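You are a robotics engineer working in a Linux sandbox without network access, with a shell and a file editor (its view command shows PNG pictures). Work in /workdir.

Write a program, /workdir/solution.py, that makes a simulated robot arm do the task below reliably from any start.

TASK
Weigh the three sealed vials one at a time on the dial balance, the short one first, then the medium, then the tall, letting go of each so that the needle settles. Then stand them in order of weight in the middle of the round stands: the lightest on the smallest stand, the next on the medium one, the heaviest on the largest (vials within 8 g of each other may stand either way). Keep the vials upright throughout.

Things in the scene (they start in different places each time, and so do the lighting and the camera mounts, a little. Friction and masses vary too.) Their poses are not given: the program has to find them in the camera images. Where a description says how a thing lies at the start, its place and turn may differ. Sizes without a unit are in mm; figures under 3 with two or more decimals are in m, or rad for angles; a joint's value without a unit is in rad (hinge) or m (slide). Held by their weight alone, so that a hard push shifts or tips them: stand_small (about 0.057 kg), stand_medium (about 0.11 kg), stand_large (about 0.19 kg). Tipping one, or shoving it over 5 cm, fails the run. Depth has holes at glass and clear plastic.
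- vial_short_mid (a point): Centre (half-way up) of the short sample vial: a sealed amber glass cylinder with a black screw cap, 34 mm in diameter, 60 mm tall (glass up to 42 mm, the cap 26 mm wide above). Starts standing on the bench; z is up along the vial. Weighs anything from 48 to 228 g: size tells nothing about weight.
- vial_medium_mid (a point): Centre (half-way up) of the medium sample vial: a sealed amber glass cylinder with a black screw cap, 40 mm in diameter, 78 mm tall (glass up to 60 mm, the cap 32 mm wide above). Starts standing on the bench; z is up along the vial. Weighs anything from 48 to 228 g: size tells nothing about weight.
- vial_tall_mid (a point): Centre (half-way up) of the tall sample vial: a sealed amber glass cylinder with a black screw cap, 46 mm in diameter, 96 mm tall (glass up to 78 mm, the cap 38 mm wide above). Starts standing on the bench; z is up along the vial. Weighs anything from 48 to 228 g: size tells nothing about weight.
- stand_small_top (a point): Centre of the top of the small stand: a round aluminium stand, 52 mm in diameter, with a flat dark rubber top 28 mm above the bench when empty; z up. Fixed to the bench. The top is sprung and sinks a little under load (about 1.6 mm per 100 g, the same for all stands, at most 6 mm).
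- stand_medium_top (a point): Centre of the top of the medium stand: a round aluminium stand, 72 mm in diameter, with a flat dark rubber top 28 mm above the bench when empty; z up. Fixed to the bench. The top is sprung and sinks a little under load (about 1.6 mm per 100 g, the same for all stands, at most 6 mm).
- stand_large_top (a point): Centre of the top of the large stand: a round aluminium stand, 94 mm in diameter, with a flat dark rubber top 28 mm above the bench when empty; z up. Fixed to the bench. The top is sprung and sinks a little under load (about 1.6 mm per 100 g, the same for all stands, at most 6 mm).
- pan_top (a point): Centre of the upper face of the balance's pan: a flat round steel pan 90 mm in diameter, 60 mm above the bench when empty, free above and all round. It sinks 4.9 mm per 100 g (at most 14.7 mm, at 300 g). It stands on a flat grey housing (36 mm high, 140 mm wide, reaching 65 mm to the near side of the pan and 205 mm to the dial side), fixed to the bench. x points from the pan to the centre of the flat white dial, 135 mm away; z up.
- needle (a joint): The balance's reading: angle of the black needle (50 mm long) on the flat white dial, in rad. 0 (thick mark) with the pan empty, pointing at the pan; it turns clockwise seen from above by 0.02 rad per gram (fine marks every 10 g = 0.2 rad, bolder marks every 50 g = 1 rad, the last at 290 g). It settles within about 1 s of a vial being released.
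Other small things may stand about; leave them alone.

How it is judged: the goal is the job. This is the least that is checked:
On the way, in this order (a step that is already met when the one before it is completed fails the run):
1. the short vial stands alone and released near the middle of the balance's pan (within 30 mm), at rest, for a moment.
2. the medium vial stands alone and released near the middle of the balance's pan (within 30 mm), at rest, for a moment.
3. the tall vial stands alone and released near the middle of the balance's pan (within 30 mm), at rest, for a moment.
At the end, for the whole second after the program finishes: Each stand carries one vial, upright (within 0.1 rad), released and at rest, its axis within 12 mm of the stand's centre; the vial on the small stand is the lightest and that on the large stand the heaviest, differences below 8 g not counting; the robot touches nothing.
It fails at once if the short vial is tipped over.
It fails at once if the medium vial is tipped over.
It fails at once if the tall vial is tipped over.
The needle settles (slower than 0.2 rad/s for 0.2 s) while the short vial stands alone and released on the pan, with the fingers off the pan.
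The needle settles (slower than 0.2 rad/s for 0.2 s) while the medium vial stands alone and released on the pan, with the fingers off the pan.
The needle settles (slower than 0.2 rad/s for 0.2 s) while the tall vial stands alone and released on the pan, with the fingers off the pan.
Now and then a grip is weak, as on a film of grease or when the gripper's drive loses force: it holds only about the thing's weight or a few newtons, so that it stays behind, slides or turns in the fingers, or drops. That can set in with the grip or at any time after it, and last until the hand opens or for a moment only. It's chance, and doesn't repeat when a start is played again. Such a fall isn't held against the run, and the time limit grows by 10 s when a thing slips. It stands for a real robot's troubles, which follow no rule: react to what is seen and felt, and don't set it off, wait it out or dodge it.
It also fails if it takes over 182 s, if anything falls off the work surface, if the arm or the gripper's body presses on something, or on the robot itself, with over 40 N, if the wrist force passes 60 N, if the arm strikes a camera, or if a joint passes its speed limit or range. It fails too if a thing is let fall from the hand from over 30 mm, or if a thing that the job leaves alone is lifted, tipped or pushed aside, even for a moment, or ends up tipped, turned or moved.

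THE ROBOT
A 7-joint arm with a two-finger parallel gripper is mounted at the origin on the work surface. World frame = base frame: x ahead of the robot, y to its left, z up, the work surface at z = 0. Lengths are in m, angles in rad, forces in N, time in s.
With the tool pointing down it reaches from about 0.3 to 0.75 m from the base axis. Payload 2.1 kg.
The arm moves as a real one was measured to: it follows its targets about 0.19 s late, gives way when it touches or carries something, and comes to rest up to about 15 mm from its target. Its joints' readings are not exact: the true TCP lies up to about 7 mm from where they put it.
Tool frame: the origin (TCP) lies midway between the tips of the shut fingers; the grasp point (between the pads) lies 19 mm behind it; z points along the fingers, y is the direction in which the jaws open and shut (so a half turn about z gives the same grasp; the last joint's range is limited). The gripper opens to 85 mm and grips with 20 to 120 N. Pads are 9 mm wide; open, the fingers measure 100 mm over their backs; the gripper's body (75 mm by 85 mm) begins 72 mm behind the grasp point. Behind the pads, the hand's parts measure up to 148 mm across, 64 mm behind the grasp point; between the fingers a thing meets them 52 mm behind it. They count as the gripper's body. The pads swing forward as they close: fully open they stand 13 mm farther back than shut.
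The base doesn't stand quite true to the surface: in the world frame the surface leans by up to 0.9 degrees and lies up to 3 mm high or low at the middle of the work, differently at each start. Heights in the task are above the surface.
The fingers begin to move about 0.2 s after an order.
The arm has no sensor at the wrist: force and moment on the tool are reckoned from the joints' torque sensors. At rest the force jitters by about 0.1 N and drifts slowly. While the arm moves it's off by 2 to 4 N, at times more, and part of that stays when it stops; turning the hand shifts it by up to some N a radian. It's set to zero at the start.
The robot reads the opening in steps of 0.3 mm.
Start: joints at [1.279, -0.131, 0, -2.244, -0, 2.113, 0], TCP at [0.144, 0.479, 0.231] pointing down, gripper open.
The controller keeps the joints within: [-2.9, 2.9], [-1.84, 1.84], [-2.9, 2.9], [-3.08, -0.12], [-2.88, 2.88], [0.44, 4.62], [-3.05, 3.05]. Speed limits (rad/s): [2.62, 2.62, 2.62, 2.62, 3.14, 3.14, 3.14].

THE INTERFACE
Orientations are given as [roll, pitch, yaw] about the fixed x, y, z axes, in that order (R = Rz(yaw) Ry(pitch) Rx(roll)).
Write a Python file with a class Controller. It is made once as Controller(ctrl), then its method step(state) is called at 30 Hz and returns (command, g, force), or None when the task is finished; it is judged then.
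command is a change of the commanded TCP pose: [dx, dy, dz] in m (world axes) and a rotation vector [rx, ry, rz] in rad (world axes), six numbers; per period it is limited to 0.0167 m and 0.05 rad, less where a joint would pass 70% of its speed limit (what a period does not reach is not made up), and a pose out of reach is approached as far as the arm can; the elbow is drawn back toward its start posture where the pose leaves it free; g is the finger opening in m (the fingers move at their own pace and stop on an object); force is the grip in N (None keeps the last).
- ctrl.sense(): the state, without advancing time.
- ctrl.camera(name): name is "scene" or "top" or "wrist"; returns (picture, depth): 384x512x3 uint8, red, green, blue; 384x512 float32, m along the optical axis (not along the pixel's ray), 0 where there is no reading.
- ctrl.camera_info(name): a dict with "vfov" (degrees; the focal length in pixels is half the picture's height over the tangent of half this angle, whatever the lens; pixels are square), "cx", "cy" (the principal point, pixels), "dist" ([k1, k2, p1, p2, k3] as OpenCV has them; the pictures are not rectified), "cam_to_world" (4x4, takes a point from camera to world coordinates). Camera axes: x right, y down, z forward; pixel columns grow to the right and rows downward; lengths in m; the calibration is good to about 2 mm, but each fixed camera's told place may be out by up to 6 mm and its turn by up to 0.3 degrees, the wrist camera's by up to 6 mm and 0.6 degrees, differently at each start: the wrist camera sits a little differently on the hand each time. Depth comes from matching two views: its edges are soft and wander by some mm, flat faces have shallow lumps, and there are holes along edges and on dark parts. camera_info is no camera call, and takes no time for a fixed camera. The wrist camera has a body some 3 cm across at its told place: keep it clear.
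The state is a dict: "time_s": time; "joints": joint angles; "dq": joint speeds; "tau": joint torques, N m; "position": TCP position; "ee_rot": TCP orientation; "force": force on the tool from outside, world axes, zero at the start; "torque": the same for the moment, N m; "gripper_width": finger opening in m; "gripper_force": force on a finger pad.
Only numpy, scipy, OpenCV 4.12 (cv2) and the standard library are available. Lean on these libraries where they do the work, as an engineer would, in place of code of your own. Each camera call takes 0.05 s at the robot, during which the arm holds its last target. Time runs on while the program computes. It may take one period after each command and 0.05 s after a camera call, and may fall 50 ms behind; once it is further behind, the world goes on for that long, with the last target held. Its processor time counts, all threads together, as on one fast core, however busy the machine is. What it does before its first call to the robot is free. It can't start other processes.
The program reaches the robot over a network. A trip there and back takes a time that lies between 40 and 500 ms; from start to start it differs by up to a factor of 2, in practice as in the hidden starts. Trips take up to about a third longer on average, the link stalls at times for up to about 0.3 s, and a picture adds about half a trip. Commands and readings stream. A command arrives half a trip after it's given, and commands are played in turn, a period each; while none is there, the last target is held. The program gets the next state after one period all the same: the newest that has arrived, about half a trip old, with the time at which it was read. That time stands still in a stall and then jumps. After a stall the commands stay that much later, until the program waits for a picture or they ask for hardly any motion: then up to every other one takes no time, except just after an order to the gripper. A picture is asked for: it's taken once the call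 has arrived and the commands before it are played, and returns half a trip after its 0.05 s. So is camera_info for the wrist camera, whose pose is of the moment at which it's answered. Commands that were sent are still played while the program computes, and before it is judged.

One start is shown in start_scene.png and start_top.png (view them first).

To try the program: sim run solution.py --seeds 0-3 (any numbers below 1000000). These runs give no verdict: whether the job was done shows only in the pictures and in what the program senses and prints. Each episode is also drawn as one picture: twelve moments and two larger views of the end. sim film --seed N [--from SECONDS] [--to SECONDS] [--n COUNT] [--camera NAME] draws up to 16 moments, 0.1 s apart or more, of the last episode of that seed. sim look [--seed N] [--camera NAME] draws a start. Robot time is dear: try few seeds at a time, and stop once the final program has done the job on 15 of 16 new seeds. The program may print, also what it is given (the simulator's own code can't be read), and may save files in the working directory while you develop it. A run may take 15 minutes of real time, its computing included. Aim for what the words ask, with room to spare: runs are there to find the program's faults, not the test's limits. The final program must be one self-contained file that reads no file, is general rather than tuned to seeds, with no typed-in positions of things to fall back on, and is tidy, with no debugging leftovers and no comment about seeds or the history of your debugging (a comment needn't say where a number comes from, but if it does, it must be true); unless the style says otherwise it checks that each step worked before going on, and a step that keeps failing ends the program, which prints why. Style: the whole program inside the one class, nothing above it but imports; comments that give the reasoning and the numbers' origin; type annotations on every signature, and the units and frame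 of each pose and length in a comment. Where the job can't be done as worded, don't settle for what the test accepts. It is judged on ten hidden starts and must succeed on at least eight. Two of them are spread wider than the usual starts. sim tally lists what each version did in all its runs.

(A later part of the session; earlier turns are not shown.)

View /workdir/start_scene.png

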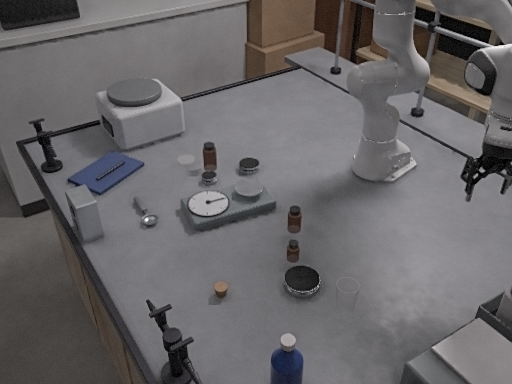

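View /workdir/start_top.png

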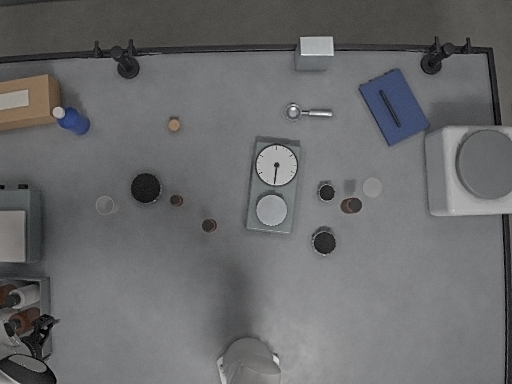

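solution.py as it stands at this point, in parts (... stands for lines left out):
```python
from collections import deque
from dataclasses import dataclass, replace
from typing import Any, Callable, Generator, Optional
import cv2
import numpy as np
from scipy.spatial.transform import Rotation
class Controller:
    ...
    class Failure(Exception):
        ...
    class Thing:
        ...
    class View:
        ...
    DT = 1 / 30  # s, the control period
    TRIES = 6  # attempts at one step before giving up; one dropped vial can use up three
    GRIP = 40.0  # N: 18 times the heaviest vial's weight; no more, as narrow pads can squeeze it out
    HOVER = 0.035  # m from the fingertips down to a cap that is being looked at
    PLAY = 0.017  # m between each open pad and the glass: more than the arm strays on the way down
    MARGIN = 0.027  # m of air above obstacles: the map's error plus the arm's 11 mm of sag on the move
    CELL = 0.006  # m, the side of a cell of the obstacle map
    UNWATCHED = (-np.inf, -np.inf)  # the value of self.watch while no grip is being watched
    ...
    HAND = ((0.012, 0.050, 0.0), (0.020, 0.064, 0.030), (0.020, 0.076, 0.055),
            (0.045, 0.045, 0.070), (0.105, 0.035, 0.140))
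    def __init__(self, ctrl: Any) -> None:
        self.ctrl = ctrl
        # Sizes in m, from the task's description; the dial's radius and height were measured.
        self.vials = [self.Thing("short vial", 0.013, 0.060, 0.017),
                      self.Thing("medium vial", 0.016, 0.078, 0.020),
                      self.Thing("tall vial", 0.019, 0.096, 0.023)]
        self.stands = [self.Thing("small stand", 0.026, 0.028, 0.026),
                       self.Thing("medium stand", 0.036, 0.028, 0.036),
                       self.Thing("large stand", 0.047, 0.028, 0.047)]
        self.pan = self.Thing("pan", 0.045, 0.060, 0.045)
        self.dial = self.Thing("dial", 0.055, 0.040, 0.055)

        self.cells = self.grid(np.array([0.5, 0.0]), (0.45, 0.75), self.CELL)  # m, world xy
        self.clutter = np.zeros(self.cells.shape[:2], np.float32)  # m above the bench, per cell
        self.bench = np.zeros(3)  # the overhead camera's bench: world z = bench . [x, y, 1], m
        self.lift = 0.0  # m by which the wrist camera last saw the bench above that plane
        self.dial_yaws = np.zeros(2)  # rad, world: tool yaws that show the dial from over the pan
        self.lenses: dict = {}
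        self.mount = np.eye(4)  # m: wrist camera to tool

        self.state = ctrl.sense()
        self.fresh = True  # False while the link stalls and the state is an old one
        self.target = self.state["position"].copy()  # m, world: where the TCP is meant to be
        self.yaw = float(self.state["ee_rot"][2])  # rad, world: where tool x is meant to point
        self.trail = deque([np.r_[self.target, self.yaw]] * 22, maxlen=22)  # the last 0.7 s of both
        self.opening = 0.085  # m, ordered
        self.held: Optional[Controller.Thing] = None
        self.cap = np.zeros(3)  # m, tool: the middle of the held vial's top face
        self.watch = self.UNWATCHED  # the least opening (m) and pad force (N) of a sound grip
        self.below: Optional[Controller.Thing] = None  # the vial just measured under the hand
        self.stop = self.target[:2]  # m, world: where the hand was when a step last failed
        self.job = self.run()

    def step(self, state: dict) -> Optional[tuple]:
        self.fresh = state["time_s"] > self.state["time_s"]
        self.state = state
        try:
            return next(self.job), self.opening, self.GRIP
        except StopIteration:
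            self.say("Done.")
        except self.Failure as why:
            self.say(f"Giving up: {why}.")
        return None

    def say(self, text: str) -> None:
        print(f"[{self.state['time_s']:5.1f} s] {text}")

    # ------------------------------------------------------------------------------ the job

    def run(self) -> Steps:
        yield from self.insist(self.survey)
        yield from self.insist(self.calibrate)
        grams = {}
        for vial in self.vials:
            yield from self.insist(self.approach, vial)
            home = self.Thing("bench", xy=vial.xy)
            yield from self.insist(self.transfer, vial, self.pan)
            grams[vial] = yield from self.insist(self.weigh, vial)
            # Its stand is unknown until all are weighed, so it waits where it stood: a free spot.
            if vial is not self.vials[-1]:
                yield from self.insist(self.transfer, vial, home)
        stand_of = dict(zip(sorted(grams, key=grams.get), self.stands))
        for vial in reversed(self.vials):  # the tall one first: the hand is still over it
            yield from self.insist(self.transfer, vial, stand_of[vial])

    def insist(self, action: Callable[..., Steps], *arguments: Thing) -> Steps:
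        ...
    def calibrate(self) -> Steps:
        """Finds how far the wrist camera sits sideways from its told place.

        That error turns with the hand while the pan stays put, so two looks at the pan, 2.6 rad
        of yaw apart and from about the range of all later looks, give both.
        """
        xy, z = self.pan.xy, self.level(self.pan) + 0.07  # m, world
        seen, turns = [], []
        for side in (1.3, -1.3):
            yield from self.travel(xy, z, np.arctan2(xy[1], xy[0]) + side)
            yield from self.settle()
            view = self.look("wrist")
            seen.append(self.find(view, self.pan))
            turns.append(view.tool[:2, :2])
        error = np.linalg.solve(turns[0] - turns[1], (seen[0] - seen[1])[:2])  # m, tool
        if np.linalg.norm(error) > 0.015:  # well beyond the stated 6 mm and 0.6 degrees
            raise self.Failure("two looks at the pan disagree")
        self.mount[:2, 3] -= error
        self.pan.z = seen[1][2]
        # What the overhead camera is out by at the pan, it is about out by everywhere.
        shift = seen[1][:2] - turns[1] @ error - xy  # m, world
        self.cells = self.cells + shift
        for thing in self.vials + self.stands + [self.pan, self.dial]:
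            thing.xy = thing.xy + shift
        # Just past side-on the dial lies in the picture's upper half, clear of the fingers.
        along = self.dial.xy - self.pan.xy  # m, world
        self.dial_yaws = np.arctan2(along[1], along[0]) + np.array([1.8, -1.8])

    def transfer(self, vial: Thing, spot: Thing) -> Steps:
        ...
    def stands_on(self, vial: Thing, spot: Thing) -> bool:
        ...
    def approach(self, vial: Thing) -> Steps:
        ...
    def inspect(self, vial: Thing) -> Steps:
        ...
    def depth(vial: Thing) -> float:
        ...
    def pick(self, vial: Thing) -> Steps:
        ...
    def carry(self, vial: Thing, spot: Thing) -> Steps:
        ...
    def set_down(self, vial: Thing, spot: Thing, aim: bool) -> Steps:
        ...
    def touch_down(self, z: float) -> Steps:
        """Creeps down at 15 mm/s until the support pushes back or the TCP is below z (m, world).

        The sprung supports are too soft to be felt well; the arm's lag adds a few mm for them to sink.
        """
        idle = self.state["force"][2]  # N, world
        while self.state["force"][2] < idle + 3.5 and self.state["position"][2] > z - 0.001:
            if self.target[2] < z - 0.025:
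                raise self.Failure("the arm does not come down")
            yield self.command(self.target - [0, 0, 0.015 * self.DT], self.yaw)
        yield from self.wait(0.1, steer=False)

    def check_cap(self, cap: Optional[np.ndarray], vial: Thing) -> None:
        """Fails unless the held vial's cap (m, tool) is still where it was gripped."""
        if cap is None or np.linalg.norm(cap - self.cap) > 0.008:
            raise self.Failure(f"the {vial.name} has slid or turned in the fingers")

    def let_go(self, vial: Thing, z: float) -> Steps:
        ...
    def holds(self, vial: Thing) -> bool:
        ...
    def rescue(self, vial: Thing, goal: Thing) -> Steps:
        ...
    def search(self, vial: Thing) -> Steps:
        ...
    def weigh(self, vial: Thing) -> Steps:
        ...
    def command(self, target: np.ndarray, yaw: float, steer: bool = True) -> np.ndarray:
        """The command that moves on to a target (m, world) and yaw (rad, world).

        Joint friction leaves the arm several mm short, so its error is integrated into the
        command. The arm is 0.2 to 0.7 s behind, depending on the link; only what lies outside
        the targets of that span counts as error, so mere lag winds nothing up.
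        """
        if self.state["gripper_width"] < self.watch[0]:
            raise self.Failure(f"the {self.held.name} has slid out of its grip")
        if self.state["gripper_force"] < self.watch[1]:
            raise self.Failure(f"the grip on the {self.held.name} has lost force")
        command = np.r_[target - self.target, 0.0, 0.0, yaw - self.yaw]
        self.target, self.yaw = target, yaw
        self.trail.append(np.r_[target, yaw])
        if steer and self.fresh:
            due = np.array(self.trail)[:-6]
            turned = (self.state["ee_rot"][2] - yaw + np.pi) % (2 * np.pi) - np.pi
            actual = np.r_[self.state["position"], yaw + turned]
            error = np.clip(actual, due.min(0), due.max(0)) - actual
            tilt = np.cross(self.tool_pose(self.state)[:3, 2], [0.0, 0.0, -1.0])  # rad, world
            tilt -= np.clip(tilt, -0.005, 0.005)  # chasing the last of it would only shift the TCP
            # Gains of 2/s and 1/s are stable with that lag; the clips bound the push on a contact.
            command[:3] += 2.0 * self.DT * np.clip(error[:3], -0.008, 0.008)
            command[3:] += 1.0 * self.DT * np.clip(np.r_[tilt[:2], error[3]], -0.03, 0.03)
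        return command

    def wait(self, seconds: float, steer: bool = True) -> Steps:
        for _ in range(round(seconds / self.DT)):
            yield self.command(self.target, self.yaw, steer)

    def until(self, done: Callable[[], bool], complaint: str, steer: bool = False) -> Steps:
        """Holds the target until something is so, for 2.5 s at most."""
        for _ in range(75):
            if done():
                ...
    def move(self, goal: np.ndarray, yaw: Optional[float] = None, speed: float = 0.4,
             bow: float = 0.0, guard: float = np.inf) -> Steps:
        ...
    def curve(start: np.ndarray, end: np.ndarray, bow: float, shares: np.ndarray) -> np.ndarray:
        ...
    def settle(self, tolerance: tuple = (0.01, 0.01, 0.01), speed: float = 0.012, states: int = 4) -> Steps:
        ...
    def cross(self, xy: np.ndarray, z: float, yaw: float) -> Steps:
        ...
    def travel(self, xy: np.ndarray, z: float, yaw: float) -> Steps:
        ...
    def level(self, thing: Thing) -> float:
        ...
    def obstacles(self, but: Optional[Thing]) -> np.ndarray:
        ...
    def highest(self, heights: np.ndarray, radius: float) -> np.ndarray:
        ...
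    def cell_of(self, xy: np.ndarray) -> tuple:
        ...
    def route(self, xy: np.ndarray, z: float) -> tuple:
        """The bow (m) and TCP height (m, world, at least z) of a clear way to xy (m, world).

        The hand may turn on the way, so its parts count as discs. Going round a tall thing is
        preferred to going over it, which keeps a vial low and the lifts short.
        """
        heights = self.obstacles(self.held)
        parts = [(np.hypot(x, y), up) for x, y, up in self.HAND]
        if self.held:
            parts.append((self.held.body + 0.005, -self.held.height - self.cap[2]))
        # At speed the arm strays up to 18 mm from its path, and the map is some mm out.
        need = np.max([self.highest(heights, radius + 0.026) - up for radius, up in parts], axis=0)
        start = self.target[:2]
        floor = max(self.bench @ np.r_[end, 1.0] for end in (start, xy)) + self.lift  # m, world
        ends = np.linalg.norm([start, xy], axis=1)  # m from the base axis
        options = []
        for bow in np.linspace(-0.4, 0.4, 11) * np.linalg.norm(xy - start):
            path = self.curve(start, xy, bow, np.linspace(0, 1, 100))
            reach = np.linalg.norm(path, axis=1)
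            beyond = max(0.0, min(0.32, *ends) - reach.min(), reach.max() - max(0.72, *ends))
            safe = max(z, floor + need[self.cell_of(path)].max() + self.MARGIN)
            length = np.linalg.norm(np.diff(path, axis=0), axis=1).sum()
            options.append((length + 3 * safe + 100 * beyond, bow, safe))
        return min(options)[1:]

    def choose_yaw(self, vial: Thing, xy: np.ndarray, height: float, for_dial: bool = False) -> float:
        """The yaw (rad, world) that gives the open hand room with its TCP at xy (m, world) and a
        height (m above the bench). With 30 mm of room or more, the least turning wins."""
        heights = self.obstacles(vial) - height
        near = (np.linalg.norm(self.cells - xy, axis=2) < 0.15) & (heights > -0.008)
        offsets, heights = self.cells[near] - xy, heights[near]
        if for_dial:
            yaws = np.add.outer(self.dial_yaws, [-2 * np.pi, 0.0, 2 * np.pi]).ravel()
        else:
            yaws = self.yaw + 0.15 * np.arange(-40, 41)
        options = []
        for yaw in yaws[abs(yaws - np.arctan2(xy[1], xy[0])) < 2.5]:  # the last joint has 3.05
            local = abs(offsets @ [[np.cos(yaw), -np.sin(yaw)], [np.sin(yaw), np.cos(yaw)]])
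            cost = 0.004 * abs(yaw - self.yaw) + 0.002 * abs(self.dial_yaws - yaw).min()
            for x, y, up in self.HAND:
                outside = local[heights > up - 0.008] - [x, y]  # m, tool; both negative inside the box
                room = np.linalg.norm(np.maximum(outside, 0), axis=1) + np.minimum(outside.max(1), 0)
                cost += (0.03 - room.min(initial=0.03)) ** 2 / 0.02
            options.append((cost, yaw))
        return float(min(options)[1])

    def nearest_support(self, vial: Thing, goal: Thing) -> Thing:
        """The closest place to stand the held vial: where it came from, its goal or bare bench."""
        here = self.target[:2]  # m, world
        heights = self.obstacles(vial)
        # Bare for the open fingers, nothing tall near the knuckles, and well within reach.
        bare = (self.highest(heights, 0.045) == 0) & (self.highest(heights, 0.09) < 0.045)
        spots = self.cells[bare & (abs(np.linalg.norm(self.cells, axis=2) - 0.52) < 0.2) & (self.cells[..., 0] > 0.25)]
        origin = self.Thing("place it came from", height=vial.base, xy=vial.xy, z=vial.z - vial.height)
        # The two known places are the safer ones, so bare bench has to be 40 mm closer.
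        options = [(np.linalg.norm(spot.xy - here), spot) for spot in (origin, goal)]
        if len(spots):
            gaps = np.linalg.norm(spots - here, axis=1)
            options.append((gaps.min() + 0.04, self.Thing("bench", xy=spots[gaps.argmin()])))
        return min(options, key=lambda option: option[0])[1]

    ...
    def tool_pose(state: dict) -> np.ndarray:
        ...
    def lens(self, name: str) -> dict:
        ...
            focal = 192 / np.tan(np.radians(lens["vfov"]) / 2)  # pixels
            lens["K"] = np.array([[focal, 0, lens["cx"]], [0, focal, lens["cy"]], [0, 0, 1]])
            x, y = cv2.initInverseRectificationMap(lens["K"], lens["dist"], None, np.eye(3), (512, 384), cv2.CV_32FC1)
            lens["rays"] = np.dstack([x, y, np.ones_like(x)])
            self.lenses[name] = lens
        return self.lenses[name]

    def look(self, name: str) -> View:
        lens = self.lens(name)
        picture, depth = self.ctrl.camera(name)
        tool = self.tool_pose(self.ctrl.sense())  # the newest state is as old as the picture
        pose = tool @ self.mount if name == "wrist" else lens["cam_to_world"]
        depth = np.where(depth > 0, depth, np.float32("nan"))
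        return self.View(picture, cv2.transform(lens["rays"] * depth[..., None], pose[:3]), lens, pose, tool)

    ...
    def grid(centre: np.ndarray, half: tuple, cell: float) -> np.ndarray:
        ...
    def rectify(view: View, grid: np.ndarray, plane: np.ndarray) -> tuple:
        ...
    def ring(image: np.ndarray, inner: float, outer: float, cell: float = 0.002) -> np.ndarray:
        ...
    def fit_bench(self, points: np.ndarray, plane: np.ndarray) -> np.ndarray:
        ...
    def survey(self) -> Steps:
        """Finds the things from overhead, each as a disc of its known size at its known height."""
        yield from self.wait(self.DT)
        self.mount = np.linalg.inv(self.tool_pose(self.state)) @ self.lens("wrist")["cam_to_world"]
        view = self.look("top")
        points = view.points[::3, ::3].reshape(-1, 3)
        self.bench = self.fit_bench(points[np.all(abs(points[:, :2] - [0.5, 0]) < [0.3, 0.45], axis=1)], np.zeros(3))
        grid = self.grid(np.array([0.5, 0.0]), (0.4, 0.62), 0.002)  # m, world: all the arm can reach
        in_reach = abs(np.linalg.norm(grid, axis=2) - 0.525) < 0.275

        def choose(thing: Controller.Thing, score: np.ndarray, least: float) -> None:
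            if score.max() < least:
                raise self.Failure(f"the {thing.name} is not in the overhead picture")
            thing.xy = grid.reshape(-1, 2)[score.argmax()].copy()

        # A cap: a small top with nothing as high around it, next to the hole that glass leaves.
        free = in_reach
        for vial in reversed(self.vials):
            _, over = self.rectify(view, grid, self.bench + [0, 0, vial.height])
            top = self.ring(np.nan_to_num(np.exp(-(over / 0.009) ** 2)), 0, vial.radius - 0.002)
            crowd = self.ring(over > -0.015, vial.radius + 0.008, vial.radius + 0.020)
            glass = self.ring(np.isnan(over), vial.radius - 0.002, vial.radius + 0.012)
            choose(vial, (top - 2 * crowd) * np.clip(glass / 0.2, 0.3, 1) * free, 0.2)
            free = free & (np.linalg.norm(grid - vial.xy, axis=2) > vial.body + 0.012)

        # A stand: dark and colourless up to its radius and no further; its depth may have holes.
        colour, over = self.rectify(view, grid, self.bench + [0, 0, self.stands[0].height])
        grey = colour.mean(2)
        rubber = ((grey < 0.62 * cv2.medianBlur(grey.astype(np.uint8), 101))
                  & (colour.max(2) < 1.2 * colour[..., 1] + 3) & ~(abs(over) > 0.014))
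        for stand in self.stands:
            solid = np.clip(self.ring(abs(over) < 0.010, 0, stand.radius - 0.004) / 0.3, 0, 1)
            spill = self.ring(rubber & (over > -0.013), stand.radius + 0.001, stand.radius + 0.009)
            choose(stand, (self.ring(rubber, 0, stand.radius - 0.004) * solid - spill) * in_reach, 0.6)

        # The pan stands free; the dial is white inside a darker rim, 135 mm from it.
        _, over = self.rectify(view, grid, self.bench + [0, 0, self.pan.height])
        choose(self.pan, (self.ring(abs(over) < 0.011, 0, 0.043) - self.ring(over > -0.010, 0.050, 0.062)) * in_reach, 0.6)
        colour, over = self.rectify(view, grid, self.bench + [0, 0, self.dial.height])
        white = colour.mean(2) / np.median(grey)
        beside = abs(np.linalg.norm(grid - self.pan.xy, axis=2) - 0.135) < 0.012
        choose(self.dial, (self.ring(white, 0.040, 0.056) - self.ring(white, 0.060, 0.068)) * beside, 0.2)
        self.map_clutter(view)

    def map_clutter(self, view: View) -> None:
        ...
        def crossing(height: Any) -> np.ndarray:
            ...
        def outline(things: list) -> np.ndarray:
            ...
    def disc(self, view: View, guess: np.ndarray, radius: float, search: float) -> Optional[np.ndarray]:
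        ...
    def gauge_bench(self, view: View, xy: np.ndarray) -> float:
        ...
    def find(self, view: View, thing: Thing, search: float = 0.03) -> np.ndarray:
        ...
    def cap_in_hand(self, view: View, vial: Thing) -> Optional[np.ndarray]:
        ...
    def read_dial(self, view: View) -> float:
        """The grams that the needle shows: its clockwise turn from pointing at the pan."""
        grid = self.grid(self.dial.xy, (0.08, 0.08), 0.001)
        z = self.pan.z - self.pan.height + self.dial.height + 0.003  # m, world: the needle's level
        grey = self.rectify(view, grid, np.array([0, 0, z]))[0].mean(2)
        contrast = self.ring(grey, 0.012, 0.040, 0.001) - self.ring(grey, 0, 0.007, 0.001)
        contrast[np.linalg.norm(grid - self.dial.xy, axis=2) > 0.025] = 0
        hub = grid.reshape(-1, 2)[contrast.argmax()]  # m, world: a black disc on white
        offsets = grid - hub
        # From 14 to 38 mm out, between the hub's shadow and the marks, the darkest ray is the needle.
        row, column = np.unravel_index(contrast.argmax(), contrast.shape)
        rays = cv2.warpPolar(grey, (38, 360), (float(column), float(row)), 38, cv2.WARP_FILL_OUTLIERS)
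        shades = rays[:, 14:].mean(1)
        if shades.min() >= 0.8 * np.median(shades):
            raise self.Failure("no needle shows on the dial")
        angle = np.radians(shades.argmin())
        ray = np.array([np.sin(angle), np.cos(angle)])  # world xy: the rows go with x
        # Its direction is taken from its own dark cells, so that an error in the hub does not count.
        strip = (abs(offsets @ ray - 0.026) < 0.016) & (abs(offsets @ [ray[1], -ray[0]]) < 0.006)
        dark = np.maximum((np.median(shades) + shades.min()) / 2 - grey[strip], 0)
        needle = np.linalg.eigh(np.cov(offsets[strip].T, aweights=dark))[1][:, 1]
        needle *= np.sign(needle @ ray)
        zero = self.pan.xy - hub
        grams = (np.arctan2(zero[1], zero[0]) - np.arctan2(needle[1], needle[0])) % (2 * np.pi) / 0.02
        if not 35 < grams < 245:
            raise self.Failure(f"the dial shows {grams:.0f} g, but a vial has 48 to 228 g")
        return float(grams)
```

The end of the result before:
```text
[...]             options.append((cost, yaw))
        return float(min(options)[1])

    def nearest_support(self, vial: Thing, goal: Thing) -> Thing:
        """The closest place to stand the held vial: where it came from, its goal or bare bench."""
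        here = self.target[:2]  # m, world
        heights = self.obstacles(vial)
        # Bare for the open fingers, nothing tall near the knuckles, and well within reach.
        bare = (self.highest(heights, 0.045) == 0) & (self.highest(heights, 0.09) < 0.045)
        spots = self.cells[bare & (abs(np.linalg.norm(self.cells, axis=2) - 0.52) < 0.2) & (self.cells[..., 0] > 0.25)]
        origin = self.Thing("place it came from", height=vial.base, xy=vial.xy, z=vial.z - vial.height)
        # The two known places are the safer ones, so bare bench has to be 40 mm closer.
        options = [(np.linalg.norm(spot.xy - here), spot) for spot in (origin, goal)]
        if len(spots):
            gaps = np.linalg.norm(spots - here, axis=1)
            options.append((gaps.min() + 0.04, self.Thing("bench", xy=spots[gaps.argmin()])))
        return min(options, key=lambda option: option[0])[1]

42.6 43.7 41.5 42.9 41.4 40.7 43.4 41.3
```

```bash
cd /workdir; python3 - <<'E'
s=open('solution.py').read()
def rep(a,b):
    global s
    assert s.count(a)==1,a
    s=s.replace(a,b)
rep('self.Thing("dial", 0.055, 0.040, 0.055)','self.Thing("dial", 0.060, 0.042, 0.060)')
rep("self.dial.height + 0.003  #","self.dial.height + 0.002  #")
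rep("the clips bound the push on a contact.","the clips keep it slow on a contact.")
rep("seen.append(self.find(view, self.pan))","seen.append(self.find(view, self.pan, 0.04))  # m, world; the cameras' errors add up here")
rep('''    def step(self, state: dict) -> Optional[tuple]:
''','''    def step(self, state: dict) -> Optional[tuple]:
        """One period: the command, the opening (m) and the grip (N), or None at the end."""
''')
rep('''    def run(self) -> Steps:
''','''    def run(self) -> Steps:
        """The whole job; each step checks its own result and is repeated if that is wrong."""
''')
rep('''    def wait(self, seconds: float, steer: bool = True) -> Steps:
''','''    def wait(self, seconds: float, steer: bool = True) -> Steps:
        """Holds the target; without steering, so as not to drag on a vial that is touched."""
'''.replace("Holds the target; without steering, so as not to drag on a vial that is touched.","Holds the target. Steering is left off where it would drag on a standing vial."))
rep('''    def look(self, name: str) -> View:
''','''    def look(self, name: str) -> View:
        """Takes a picture and turns its depth into points (m, world)."""
''')
rep('''        choose(self.pan, (self.ring(abs(over) < 0.011, 0, 0.043) - self.ring(over > -0.010, 0.050, 0.062)) * in_reach, 0.6)
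''','''        top = self.ring(abs(over) < 0.011, 0, 0.043)
        choose(self.pan, (top - self.ring(over > -0.010, 0.050, 0.062)) * in_reach, 0.6)
''')
rep('''least: float) -> None:
''','''least: float) -> None:
            """Puts the thing at the best cell; a clear sighting scores well over the least."""
''')
rep("# Bare for the open fingers, nothing tall near the knuckles, and well within reach.","# Bare for the open fingers, nothing tall near the knuckles, well within reach, and ahead of\n        # the strip that the arm hid from the overhead camera.")
rep('''        """Fails unless the held vial's cap (m, tool) is still where it was gripped."""
''','''        """Fails unless the held vial's cap (m, tool) is still where it was gripped. The limit leaves
        room for the few mm by which the pads swing forward as they close."""
''')
rep('''        idle = self.state["force"][2]  # N, world
        while''','''        idle = self.state["force"][2]  # N, world; at this pace it wanders by about 1 N
        while''')
rep('''            cost = 0.004 * abs(yaw''','''            # Costs in m: a radian of turning weighs as much as 9 mm of missing room.
            cost = 0.004 * abs(yaw''')
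rep('''            options.append((length + 3 * safe''','''            # Costs in m: height is gone up and down, and more slowly; out of reach is ruled out.
            options.append((length + 3 * safe''')
rep('''        self.lenses: dict = {}
''','''        self.lenses: dict = {}  # by camera name
''')
open('solution.py','w').write(s)
E
awk 'length>120' solution.py; grep -ciE "dbg|seed" solution.py; md5sum solution.py; sim run solution.py --seeds 200-207 > f1.txt 2>&1; cat f1.txt | grep -vE "on the (bench|pan)|printed"
```

```text
0
d5102a3563b4e572c551566b9d053bbe  solution.py
seed 200: ran (111.98 s, 0.55 s of it while the program computed)
  peaks (forces smoothed over 0.04 s; joint_speed as a share of its limit): {'wrist_N': 7.12, 'joint_speed': 0.54}
    [ 19.9 s] The short vial weighs 200 g.
    [ 44.3 s] The medium vial weighs 156 g.
    [ 69.4 s] The tall vial weighs 162 g.
    [ 80.0 s] The tall vial is on the medium stand, 2.1 mm from the aim.
    [ 95.6 s] The medium vial is on the small stand, 2.1 mm from the aim.
    [110.5 s] The short vial is on the large stand, 0.4 mm from the aim.
    [110.5 s] Done.
seed 201: ran (125.12 s, 0.57 s of it while the program computed)
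  peaks (forces smoothed over 0.04 s; joint_speed as a share of its limit): {'wrist_N': 6.42, 'joint_speed': 0.44}
    [ 22.6 s] The short vial weighs 84 g.
    [ 46.6 s] The medium vial weighs 146 g.
    [ 63.5 s] Trouble: the grip on the tall vial has lost force.
    [ 79.5 s] The tall vial weighs 79 g.
    [ 89.5 s] The tall vial is on the small stand, 1.9 mm from the aim.
    [105.8 s] The medium vial is on the large stand, 1.2 mm from the aim.
    [123.6 s] The short vial is on the medium stand, 1.3 mm from the aim.
    [123.6 s] Done.
seed 202: ran (143.48 s, 0.57 s of it while the program computed)
  peaks (forces smoothed over 0.04 s; joint_speed as a share of its limit): {'wrist_N': 5.39, 'joint_speed': 0.6}
    [ 14.9 s] Trouble: the grip on the short vial has lost force.
    [ 32.2 s] The short vial weighs 153 g.
    [ 49.3 s] Trouble: the grip on the medium vial has lost force.
    [ 56.9 s] Trouble: the grip on the medium vial has lost force.
    [ 73.4 s] The medium vial weighs 69 g.
    [ 99.4 s] The tall vial weighs 146 g.
    [109.8 s] The tall vial is on the medium stand, 2.1 mm from the aim.
    [125.6 s] The medium vial is on the small stand, 1.0 mm from the aim.
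    [142.0 s] The short vial is on the large stand, 2.4 mm from the aim.
    [142.0 s] Done.
seed 203: ran (124.79 s, 0.57 s of it while the program computed)
  peaks (forces smoothed over 0.04 s; joint_speed as a share of its limit): {'wrist_N': 7.42, 'joint_speed': 0.58}
    [ 20.5 s] The short vial weighs 182 g.
    [ 47.7 s] The medium vial weighs 97 g.
    [ 75.2 s] The tall vial weighs 220 g.
    [ 86.8 s] The tall vial is on the large stand, 4.0 mm from the aim.
    [104.7 s] The medium vial is on the small stand, 1.6 mm from the aim.
    [123.3 s] The short vial is on the medium stand, 1.5 mm from the aim.
    [123.3 s] Done.
seed 204: ran (135.12 s, 0.37 s of it while the program computed)
  peaks (forces smoothed over 0.04 s; joint_speed as a share of its limit): {'wrist_N': 6.59, 'joint_speed': 0.44}
    [ 19.7 s] The short vial weighs 151 g.
    [ 25.7 s] Trouble: the grip on the short vial has lost force.
    [ 45.5 s] The medium vial weighs 213 g.
    [ 61.9 s] Trouble: the grip on the tall vial has lost force.
    [ 69.6 s] Trouble: the grip on the tall vial has lost force.
    [ 86.0 s] The tall vial weighs 70 g.
    [ 99.0 s] The tall vial is on the small stand, 0.6 mm from the aim.
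    [118.6 s] The medium vial is on the large stand, 1.6 mm from the aim.
    [133.6 s] The short vial is on the medium stand, 2.3 mm from the aim.
    [133.6 s] Done.
seed 205: ran (125.77 s, 0.3 s of it while the program computed)
  peaks (forces smoothed over 0.04 s; joint_speed as a share of its limit): {'wrist_N': 7.48, 'joint_speed': 0.56}
    [ 20.0 s] The short vial weighs 163 g.
    [ 46.3 s] The medium vial weighs 63 g.
    [ 71.1 s] The tall vial weighs 133 g.
    [ 75.1 s] Trouble: the grip on the tall vial has lost force.
    [ 91.3 s] The tall vial is on the medium stand, 3.2 mm from the aim.
    [109.5 s] The medium vial is on the small stand, 1.8 mm from the aim.
    [124.3 s] The short vial is on the large stand, 1.6 mm from the aim.
    [124.3 s] Done.
seed 206: ran (122.28 s, 0.37 s of it while the program computed)
  peaks (forces smoothed over 0.04 s; joint_speed as a share of its limit): {'wrist_N': 6.19, 'joint_speed': 0.49}
    [ 22.4 s] The short vial weighs 204 g.
    [ 50.9 s] The medium vial weighs 93 g.
    [ 77.5 s] The tall vial weighs 80 g.
    [ 89.5 s] The tall vial is on the small stand, 4.1 mm from the aim.
    [104.7 s] The medium vial is on the medium stand, 4.3 mm from the aim.
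    [120.8 s] The short vial is on the large stand, 1.3 mm from the aim.
    [120.8 s] Done.
seed 207: ran (133.74 s, 0.52 s of it while the program computed)
  peaks (forces smoothed over 0.04 s; joint_speed as a share of its limit): {'wrist_N': 6.13, 'joint_speed': 0.45}
    [ 20.2 s] The short vial weighs 106 g.
    [ 44.6 s] The medium vial weighs 127 g.
    [ 49.7 s] Trouble: the grip on the medium vial has lost force.
    [ 58.8 s] Trouble: the grip on the medium vial has lost force.
    [ 64.4 s] Trouble: the grip on the medium vial has lost force.
    [ 90.9 s] The tall vial weighs 167 g.
    [102.0 s] The tall vial is on the large stand, 2.4 mm from the aim.
    [119.0 s] The medium vial is on the medium stand, 1.3 mm from the aim.
    [132.2 s] The short vial is on the small stand, 2.8 mm from the aim.
    [132.2 s] Done.
seed 200 drawn, picture: /workdir/pics/film_74_200.png
seed 201 drawn, picture: /workdir/pics/film_74_201.png
seed 202 drawn, picture: /workdir/pics/film_74_202.png
seed 203 drawn, picture: /workdir/pics/film_74_203.png
seed 204 drawn, picture: /workdir/pics/film_74_204.png
seed 205 drawn, picture: /workdir/pics/film_74_205.png
seed 206 drawn, picture: /workdir/pics/film_74_206.png
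seed 207 drawn, picture: /workdir/pics/film_74_207.png
8 run
```

```bash
cd /workdir; sim run solution.py --seeds 208-215 > f2.txt 2>&1; cat f2.txt | grep -vE "on the (bench|pan)|printed"; grep -h "on the pan" f1.txt f2.txt | awk '{print $(NF-4)}' | sort -n | tail -2; python3 - <<'E'
import cv2,glob,numpy as np
for k,rng in enumerate((range(200,208),range(208,216))):
    ims=[]
    for s in rng:
        im=cv2.imread(glob.glob('pics/film_*_%d.png'%s)[0]);first=im[0:225,0:300];last=im[450:675,900:1200]
        a=cv2.resize(np.hstack([first[60:200,40:240],last[60:200,40:240]]),None,fx=1.5,fy=1.5,interpolation=cv2.INTER_CUBIC)
        t=im[675+80:675+290,700:1120];w=cv2.resize(im[675:,:600],(280,210))
        r=np.hstack([a,t,w]);cv2.putText(r,str(s),(5,25),0,.8,(0,255,255),2);ims.append(r)
    cv2.imwrite('end%d.png'%k,np.vstack(ims))
E
```

View /workdir/end0.png

View /workdir/end1.png

```text
seed 208: ran (149.28 s, 0.44 s of it while the program computed)
  peaks (forces smoothed over 0.04 s; joint_speed as a share of its limit): {'wrist_N': 6.97, 'joint_speed': 0.55}
    [ 13.9 s] Trouble: the grip on the short vial has lost force.
    [ 30.9 s] The short vial weighs 83 g.
    [ 55.7 s] The medium vial weighs 88 g.
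    [ 75.0 s] Trouble: the grip on the tall vial has lost force.
    [ 93.8 s] The tall vial weighs 181 g.
    [107.7 s] The tall vial is on the large stand, 1.2 mm from the aim.
    [123.0 s] The medium vial is on the medium stand, 1.3 mm from the aim.
    [130.4 s] Trouble: the grip on the short vial has lost force.
    [147.7 s] The short vial is on the small stand, 1.8 mm from the aim.
    [147.7 s] Done.
seed 209: ran (120.72 s, 0.67 s of it while the program computed)
  peaks (forces smoothed over 0.04 s; joint_speed as a share of its limit): {'wrist_N': 6.08, 'joint_speed': 0.45}
    [ 20.1 s] The short vial weighs 173 g.
    [ 45.4 s] The medium vial weighs 50 g.
    [ 72.7 s] The tall vial weighs 178 g.
    [ 85.3 s] The tall vial is on the large stand, 3.7 mm from the aim.
    [103.4 s] The medium vial is on the small stand, 4.1 mm from the aim.
    [119.1 s] The short vial is on the medium stand, 3.2 mm from the aim.
    [119.1 s] Done.
seed 210: ran (118.14 s, 0.49 s of it while the program computed)
  peaks (forces smoothed over 0.04 s; joint_speed as a share of its limit): {'wrist_N': 5.74, 'joint_speed': 0.44}
    [ 21.0 s] The short vial weighs 179 g.
    [ 29.0 s] Trouble: the grip on the short vial has lost force.
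    [ 47.3 s] The medium vial weighs 75 g.
    [ 72.3 s] The tall vial weighs 225 g.
    [ 84.2 s] The tall vial is on the large stand, 2.1 mm from the aim.
    [ 99.7 s] The medium vial is on the small stand, 1.8 mm from the aim.
    [116.6 s] The short vial is on the medium stand, 0.2 mm from the aim.
    [116.6 s] Done.
seed 211: ran (115.69 s, 0.33 s of it while the program computed)
  peaks (forces smoothed over 0.04 s; joint_speed as a share of its limit): {'wrist_N': 6.09, 'joint_speed': 0.44}
    [ 19.8 s] The short vial weighs 223 g.
    [ 34.5 s] Trouble: the grip on the medium vial has lost force.
    [ 48.4 s] The medium vial weighs 86 g.
    [ 72.3 s] The tall vial weighs 88 g.
    [ 83.8 s] The tall vial is on the medium stand, 1.7 mm from the aim.
    [100.4 s] The medium vial is on the small stand, 2.4 mm from the aim.
    [114.2 s] The short vial is on the large stand, 2.1 mm from the aim.
    [114.2 s] Done.
seed 212: ran (158.78 s, 0.38 s of it while the program computed)
  peaks (forces smoothed over 0.04 s; joint_speed as a share of its limit): {'wrist_N': 6.89, 'joint_speed': 0.57}
    [ 15.8 s] Trouble: the grip on the short vial has lost force.
    [ 34.8 s] The short vial weighs 49 g.
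    [ 63.3 s] The medium vial weighs 60 g.
    [ 69.3 s] Trouble: the grip on the medium vial has lost force.
    [ 80.3 s] Trouble: the grip on the medium vial has lost force.
    [110.4 s] The tall vial weighs 62 g.
    [122.6 s] The tall vial is on the large stand, 3.1 mm from the aim.
    [137.5 s] The medium vial is on the medium stand, 3.9 mm from the aim.
    [157.2 s] The short vial is on the small stand, 1.3 mm from the aim.
    [157.2 s] Done.
seed 213: ran (110.14 s, 0.39 s of it while the program computed)
  peaks (forces smoothed over 0.04 s; joint_speed as a share of its limit): {'wrist_N': 7.29, 'joint_speed': 0.44}
    [ 19.3 s] The short vial weighs 198 g.
    [ 43.3 s] The medium vial weighs 78 g.
    [ 65.3 s] The tall vial weighs 61 g.
    [ 77.7 s] The tall vial is on the small stand, 0.3 mm from the aim.
    [ 91.5 s] The medium vial is on the medium stand, 0.4 mm from the aim.
    [108.5 s] The short vial is on the large stand, 2.1 mm from the aim.
    [108.5 s] Done.
seed 214: ran (137.22 s, 0.38 s of it while the program computed)
  peaks (forces smoothed over 0.04 s; joint_speed as a share of its limit): {'wrist_N': 8.23, 'joint_speed': 0.6}
    [ 21.1 s] The short vial weighs 63 g.
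    [ 39.6 s] Trouble: the grip on the medium vial has lost force.
    [ 48.0 s] Trouble: the grip on the medium vial has lost force.
    [ 62.6 s] The medium vial weighs 168 g.
    [ 90.7 s] The tall vial weighs 67 g.
    [103.5 s] The tall vial is on the medium stand, 2.9 mm from the aim.
    [120.0 s] The medium vial is on the large stand, 2.1 mm from the aim.
    [135.5 s] The short vial is on the small stand, 2.7 mm from the aim.
    [135.5 s] Done.
seed 215: ran (139.42 s, 0.53 s of it while the program computed)
  peaks (forces smoothed over 0.04 s; joint_speed as a share of its limit): {'wrist_N': 7.54, 'joint_speed': 0.46}
    [ 12.5 s] Trouble: the grip on the short vial has lost force.
    [ 21.8 s] Trouble: the grip on the short vial has lost force.
    [ 38.8 s] The short vial weighs 81 g.
    [ 63.4 s] The medium vial weighs 176 g.
    [ 66.5 s] Trouble: the grip on the medium vial has lost force.
    [ 92.8 s] The tall vial weighs 144 g.
    [104.9 s] The tall vial is on the medium stand, 3.2 mm from the aim.
    [121.6 s] The medium vial is on the large stand, 0.5 mm from the aim.
    [137.9 s] The short vial is on the small stand, 3.4 mm from the aim.
    [137.9 s] Done.
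seed 208 drawn, picture: /workdir/pics/film_82_208.png
seed 209 drawn, picture: /workdir/pics/film_82_209.png
seed 210 drawn, picture: /workdir/pics/film_82_210.png
seed 211 drawn, picture: /workdir/pics/film_82_211.png
seed 212 drawn, picture: /workdir/pics/film_82_212.png
seed 213 drawn, picture: /workdir/pics/film_82_213.png
seed 214 drawn, picture: /workdir/pics/film_82_214.png
seed 215 drawn, picture: /workdir/pics/film_82_215.png
8 run
4.9
4.9
```

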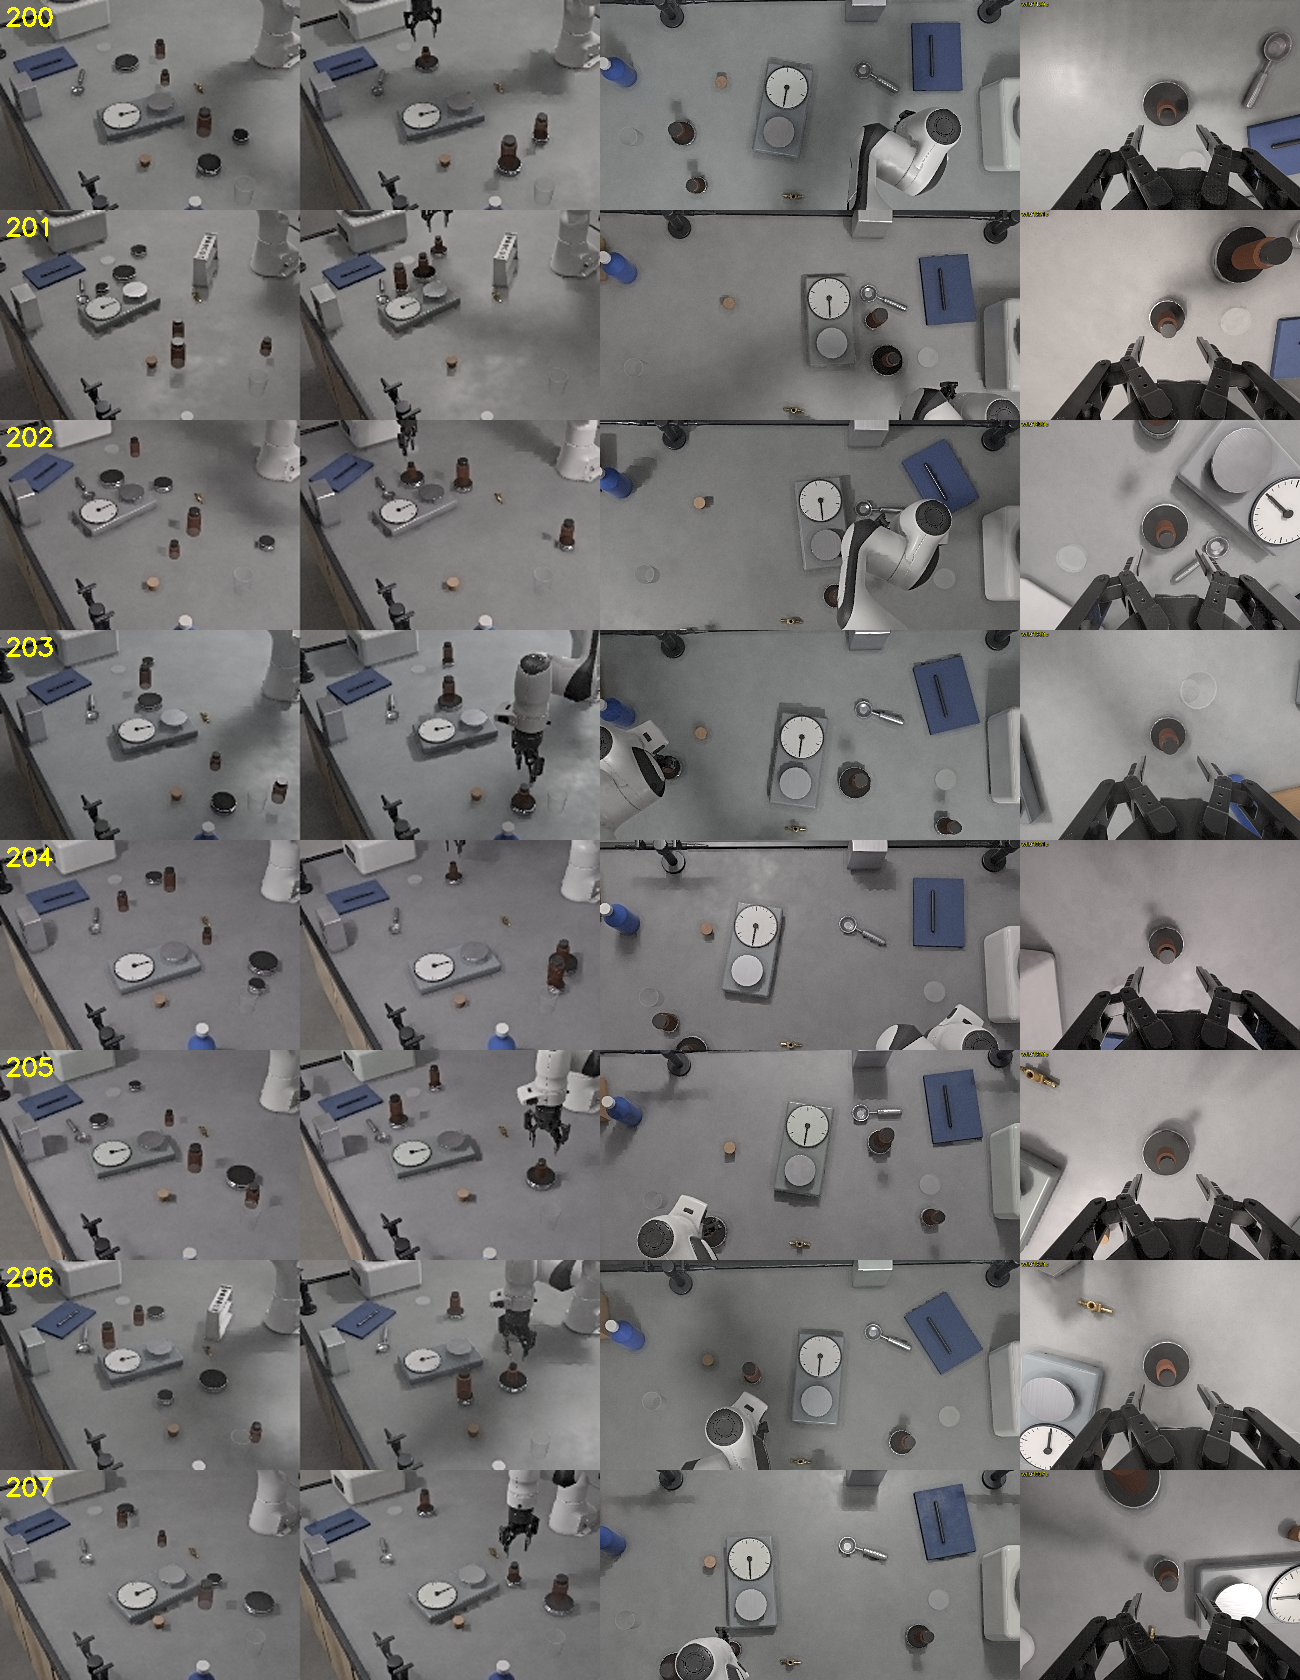

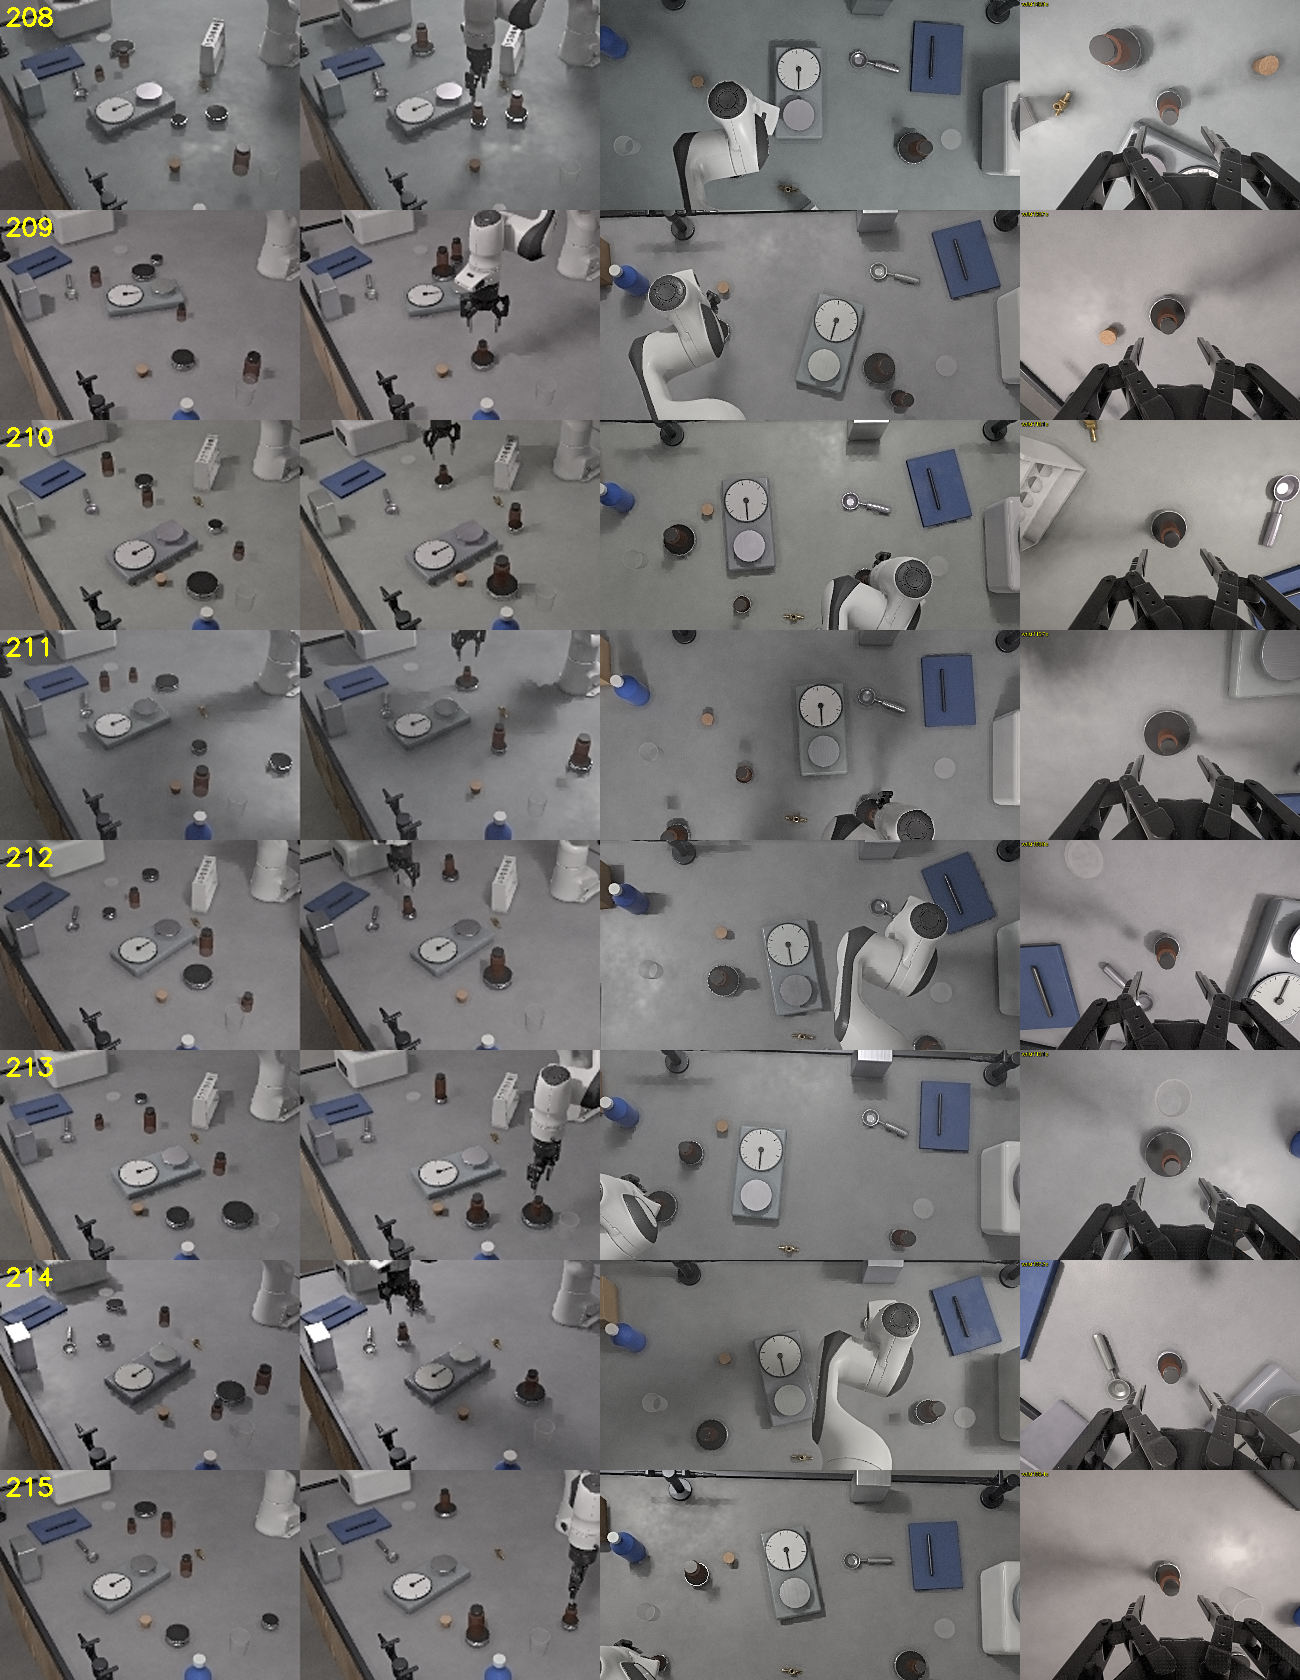

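```bash
cd /workdir; sim tally | tail -30; md5sum solution.py; cat f1.txt f2.txt | grep Trouble | sed 's/.*Trouble: //; s/short\|medium\|tall//' | sort | uniq -c; rm -rf data old dev.py devi.py v2.py v4dbg.py __pycache__
```

```text
version 1, probe.py: 1 runs, on seeds 0; peak wrist force 0 N, highest fall 0 mm, largest shift of a thing to be left alone 0 mm
version 2, probe.py: 41 runs, on seeds 1-11,100-129; peak wrist force 0 N, highest fall 0 mm, largest shift of a thing to be left alone 0 mm
version 3, exp1.py: 1 runs, on seeds 0; peak wrist force 3 N, highest fall 0 mm, largest shift of a thing to be left alone 0 mm
version 4, dev.py: 1 runs, on seeds 0; peak wrist force 8 N, highest fall 0 mm, largest shift of a thing to be left alone 0 mm
version 5, dev.py: 4 runs, on seeds 1-4; peak wrist force 11 N, highest fall 0 mm, largest shift of a thing to be left alone 0 mm
version 6, dev.py: 6 runs, on seeds 5-10; peak wrist force 9 N, highest fall 0 mm, largest shift of a thing to be left alone 0 mm
version 7, dev.py: 6 runs, on seeds 7-8,10-13; peak wrist force 8 N, highest fall 0 mm, largest shift of a thing to be left alone 0 mm
version 8, devi.py: 3 runs, on seeds 14-16; peak wrist force 60 N, highest fall 55 mm, largest shift of a thing to be left alone 13 mm
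version 9, devi.py: 3 runs, on seeds 16-18; peak wrist force 7 N, highest fall 46 mm, largest shift of a thing to be left alone 0 mm
version 10, solution.py as it stands: 16 runs, on seeds 200-215; peak wrist force 8 N, highest fall 0 mm, largest shift of a thing to be left alone 0 mm
d5102a3563b4e572c551566b9d053bbe  solution.py
     24 the grip on the  vial has lost force.
```

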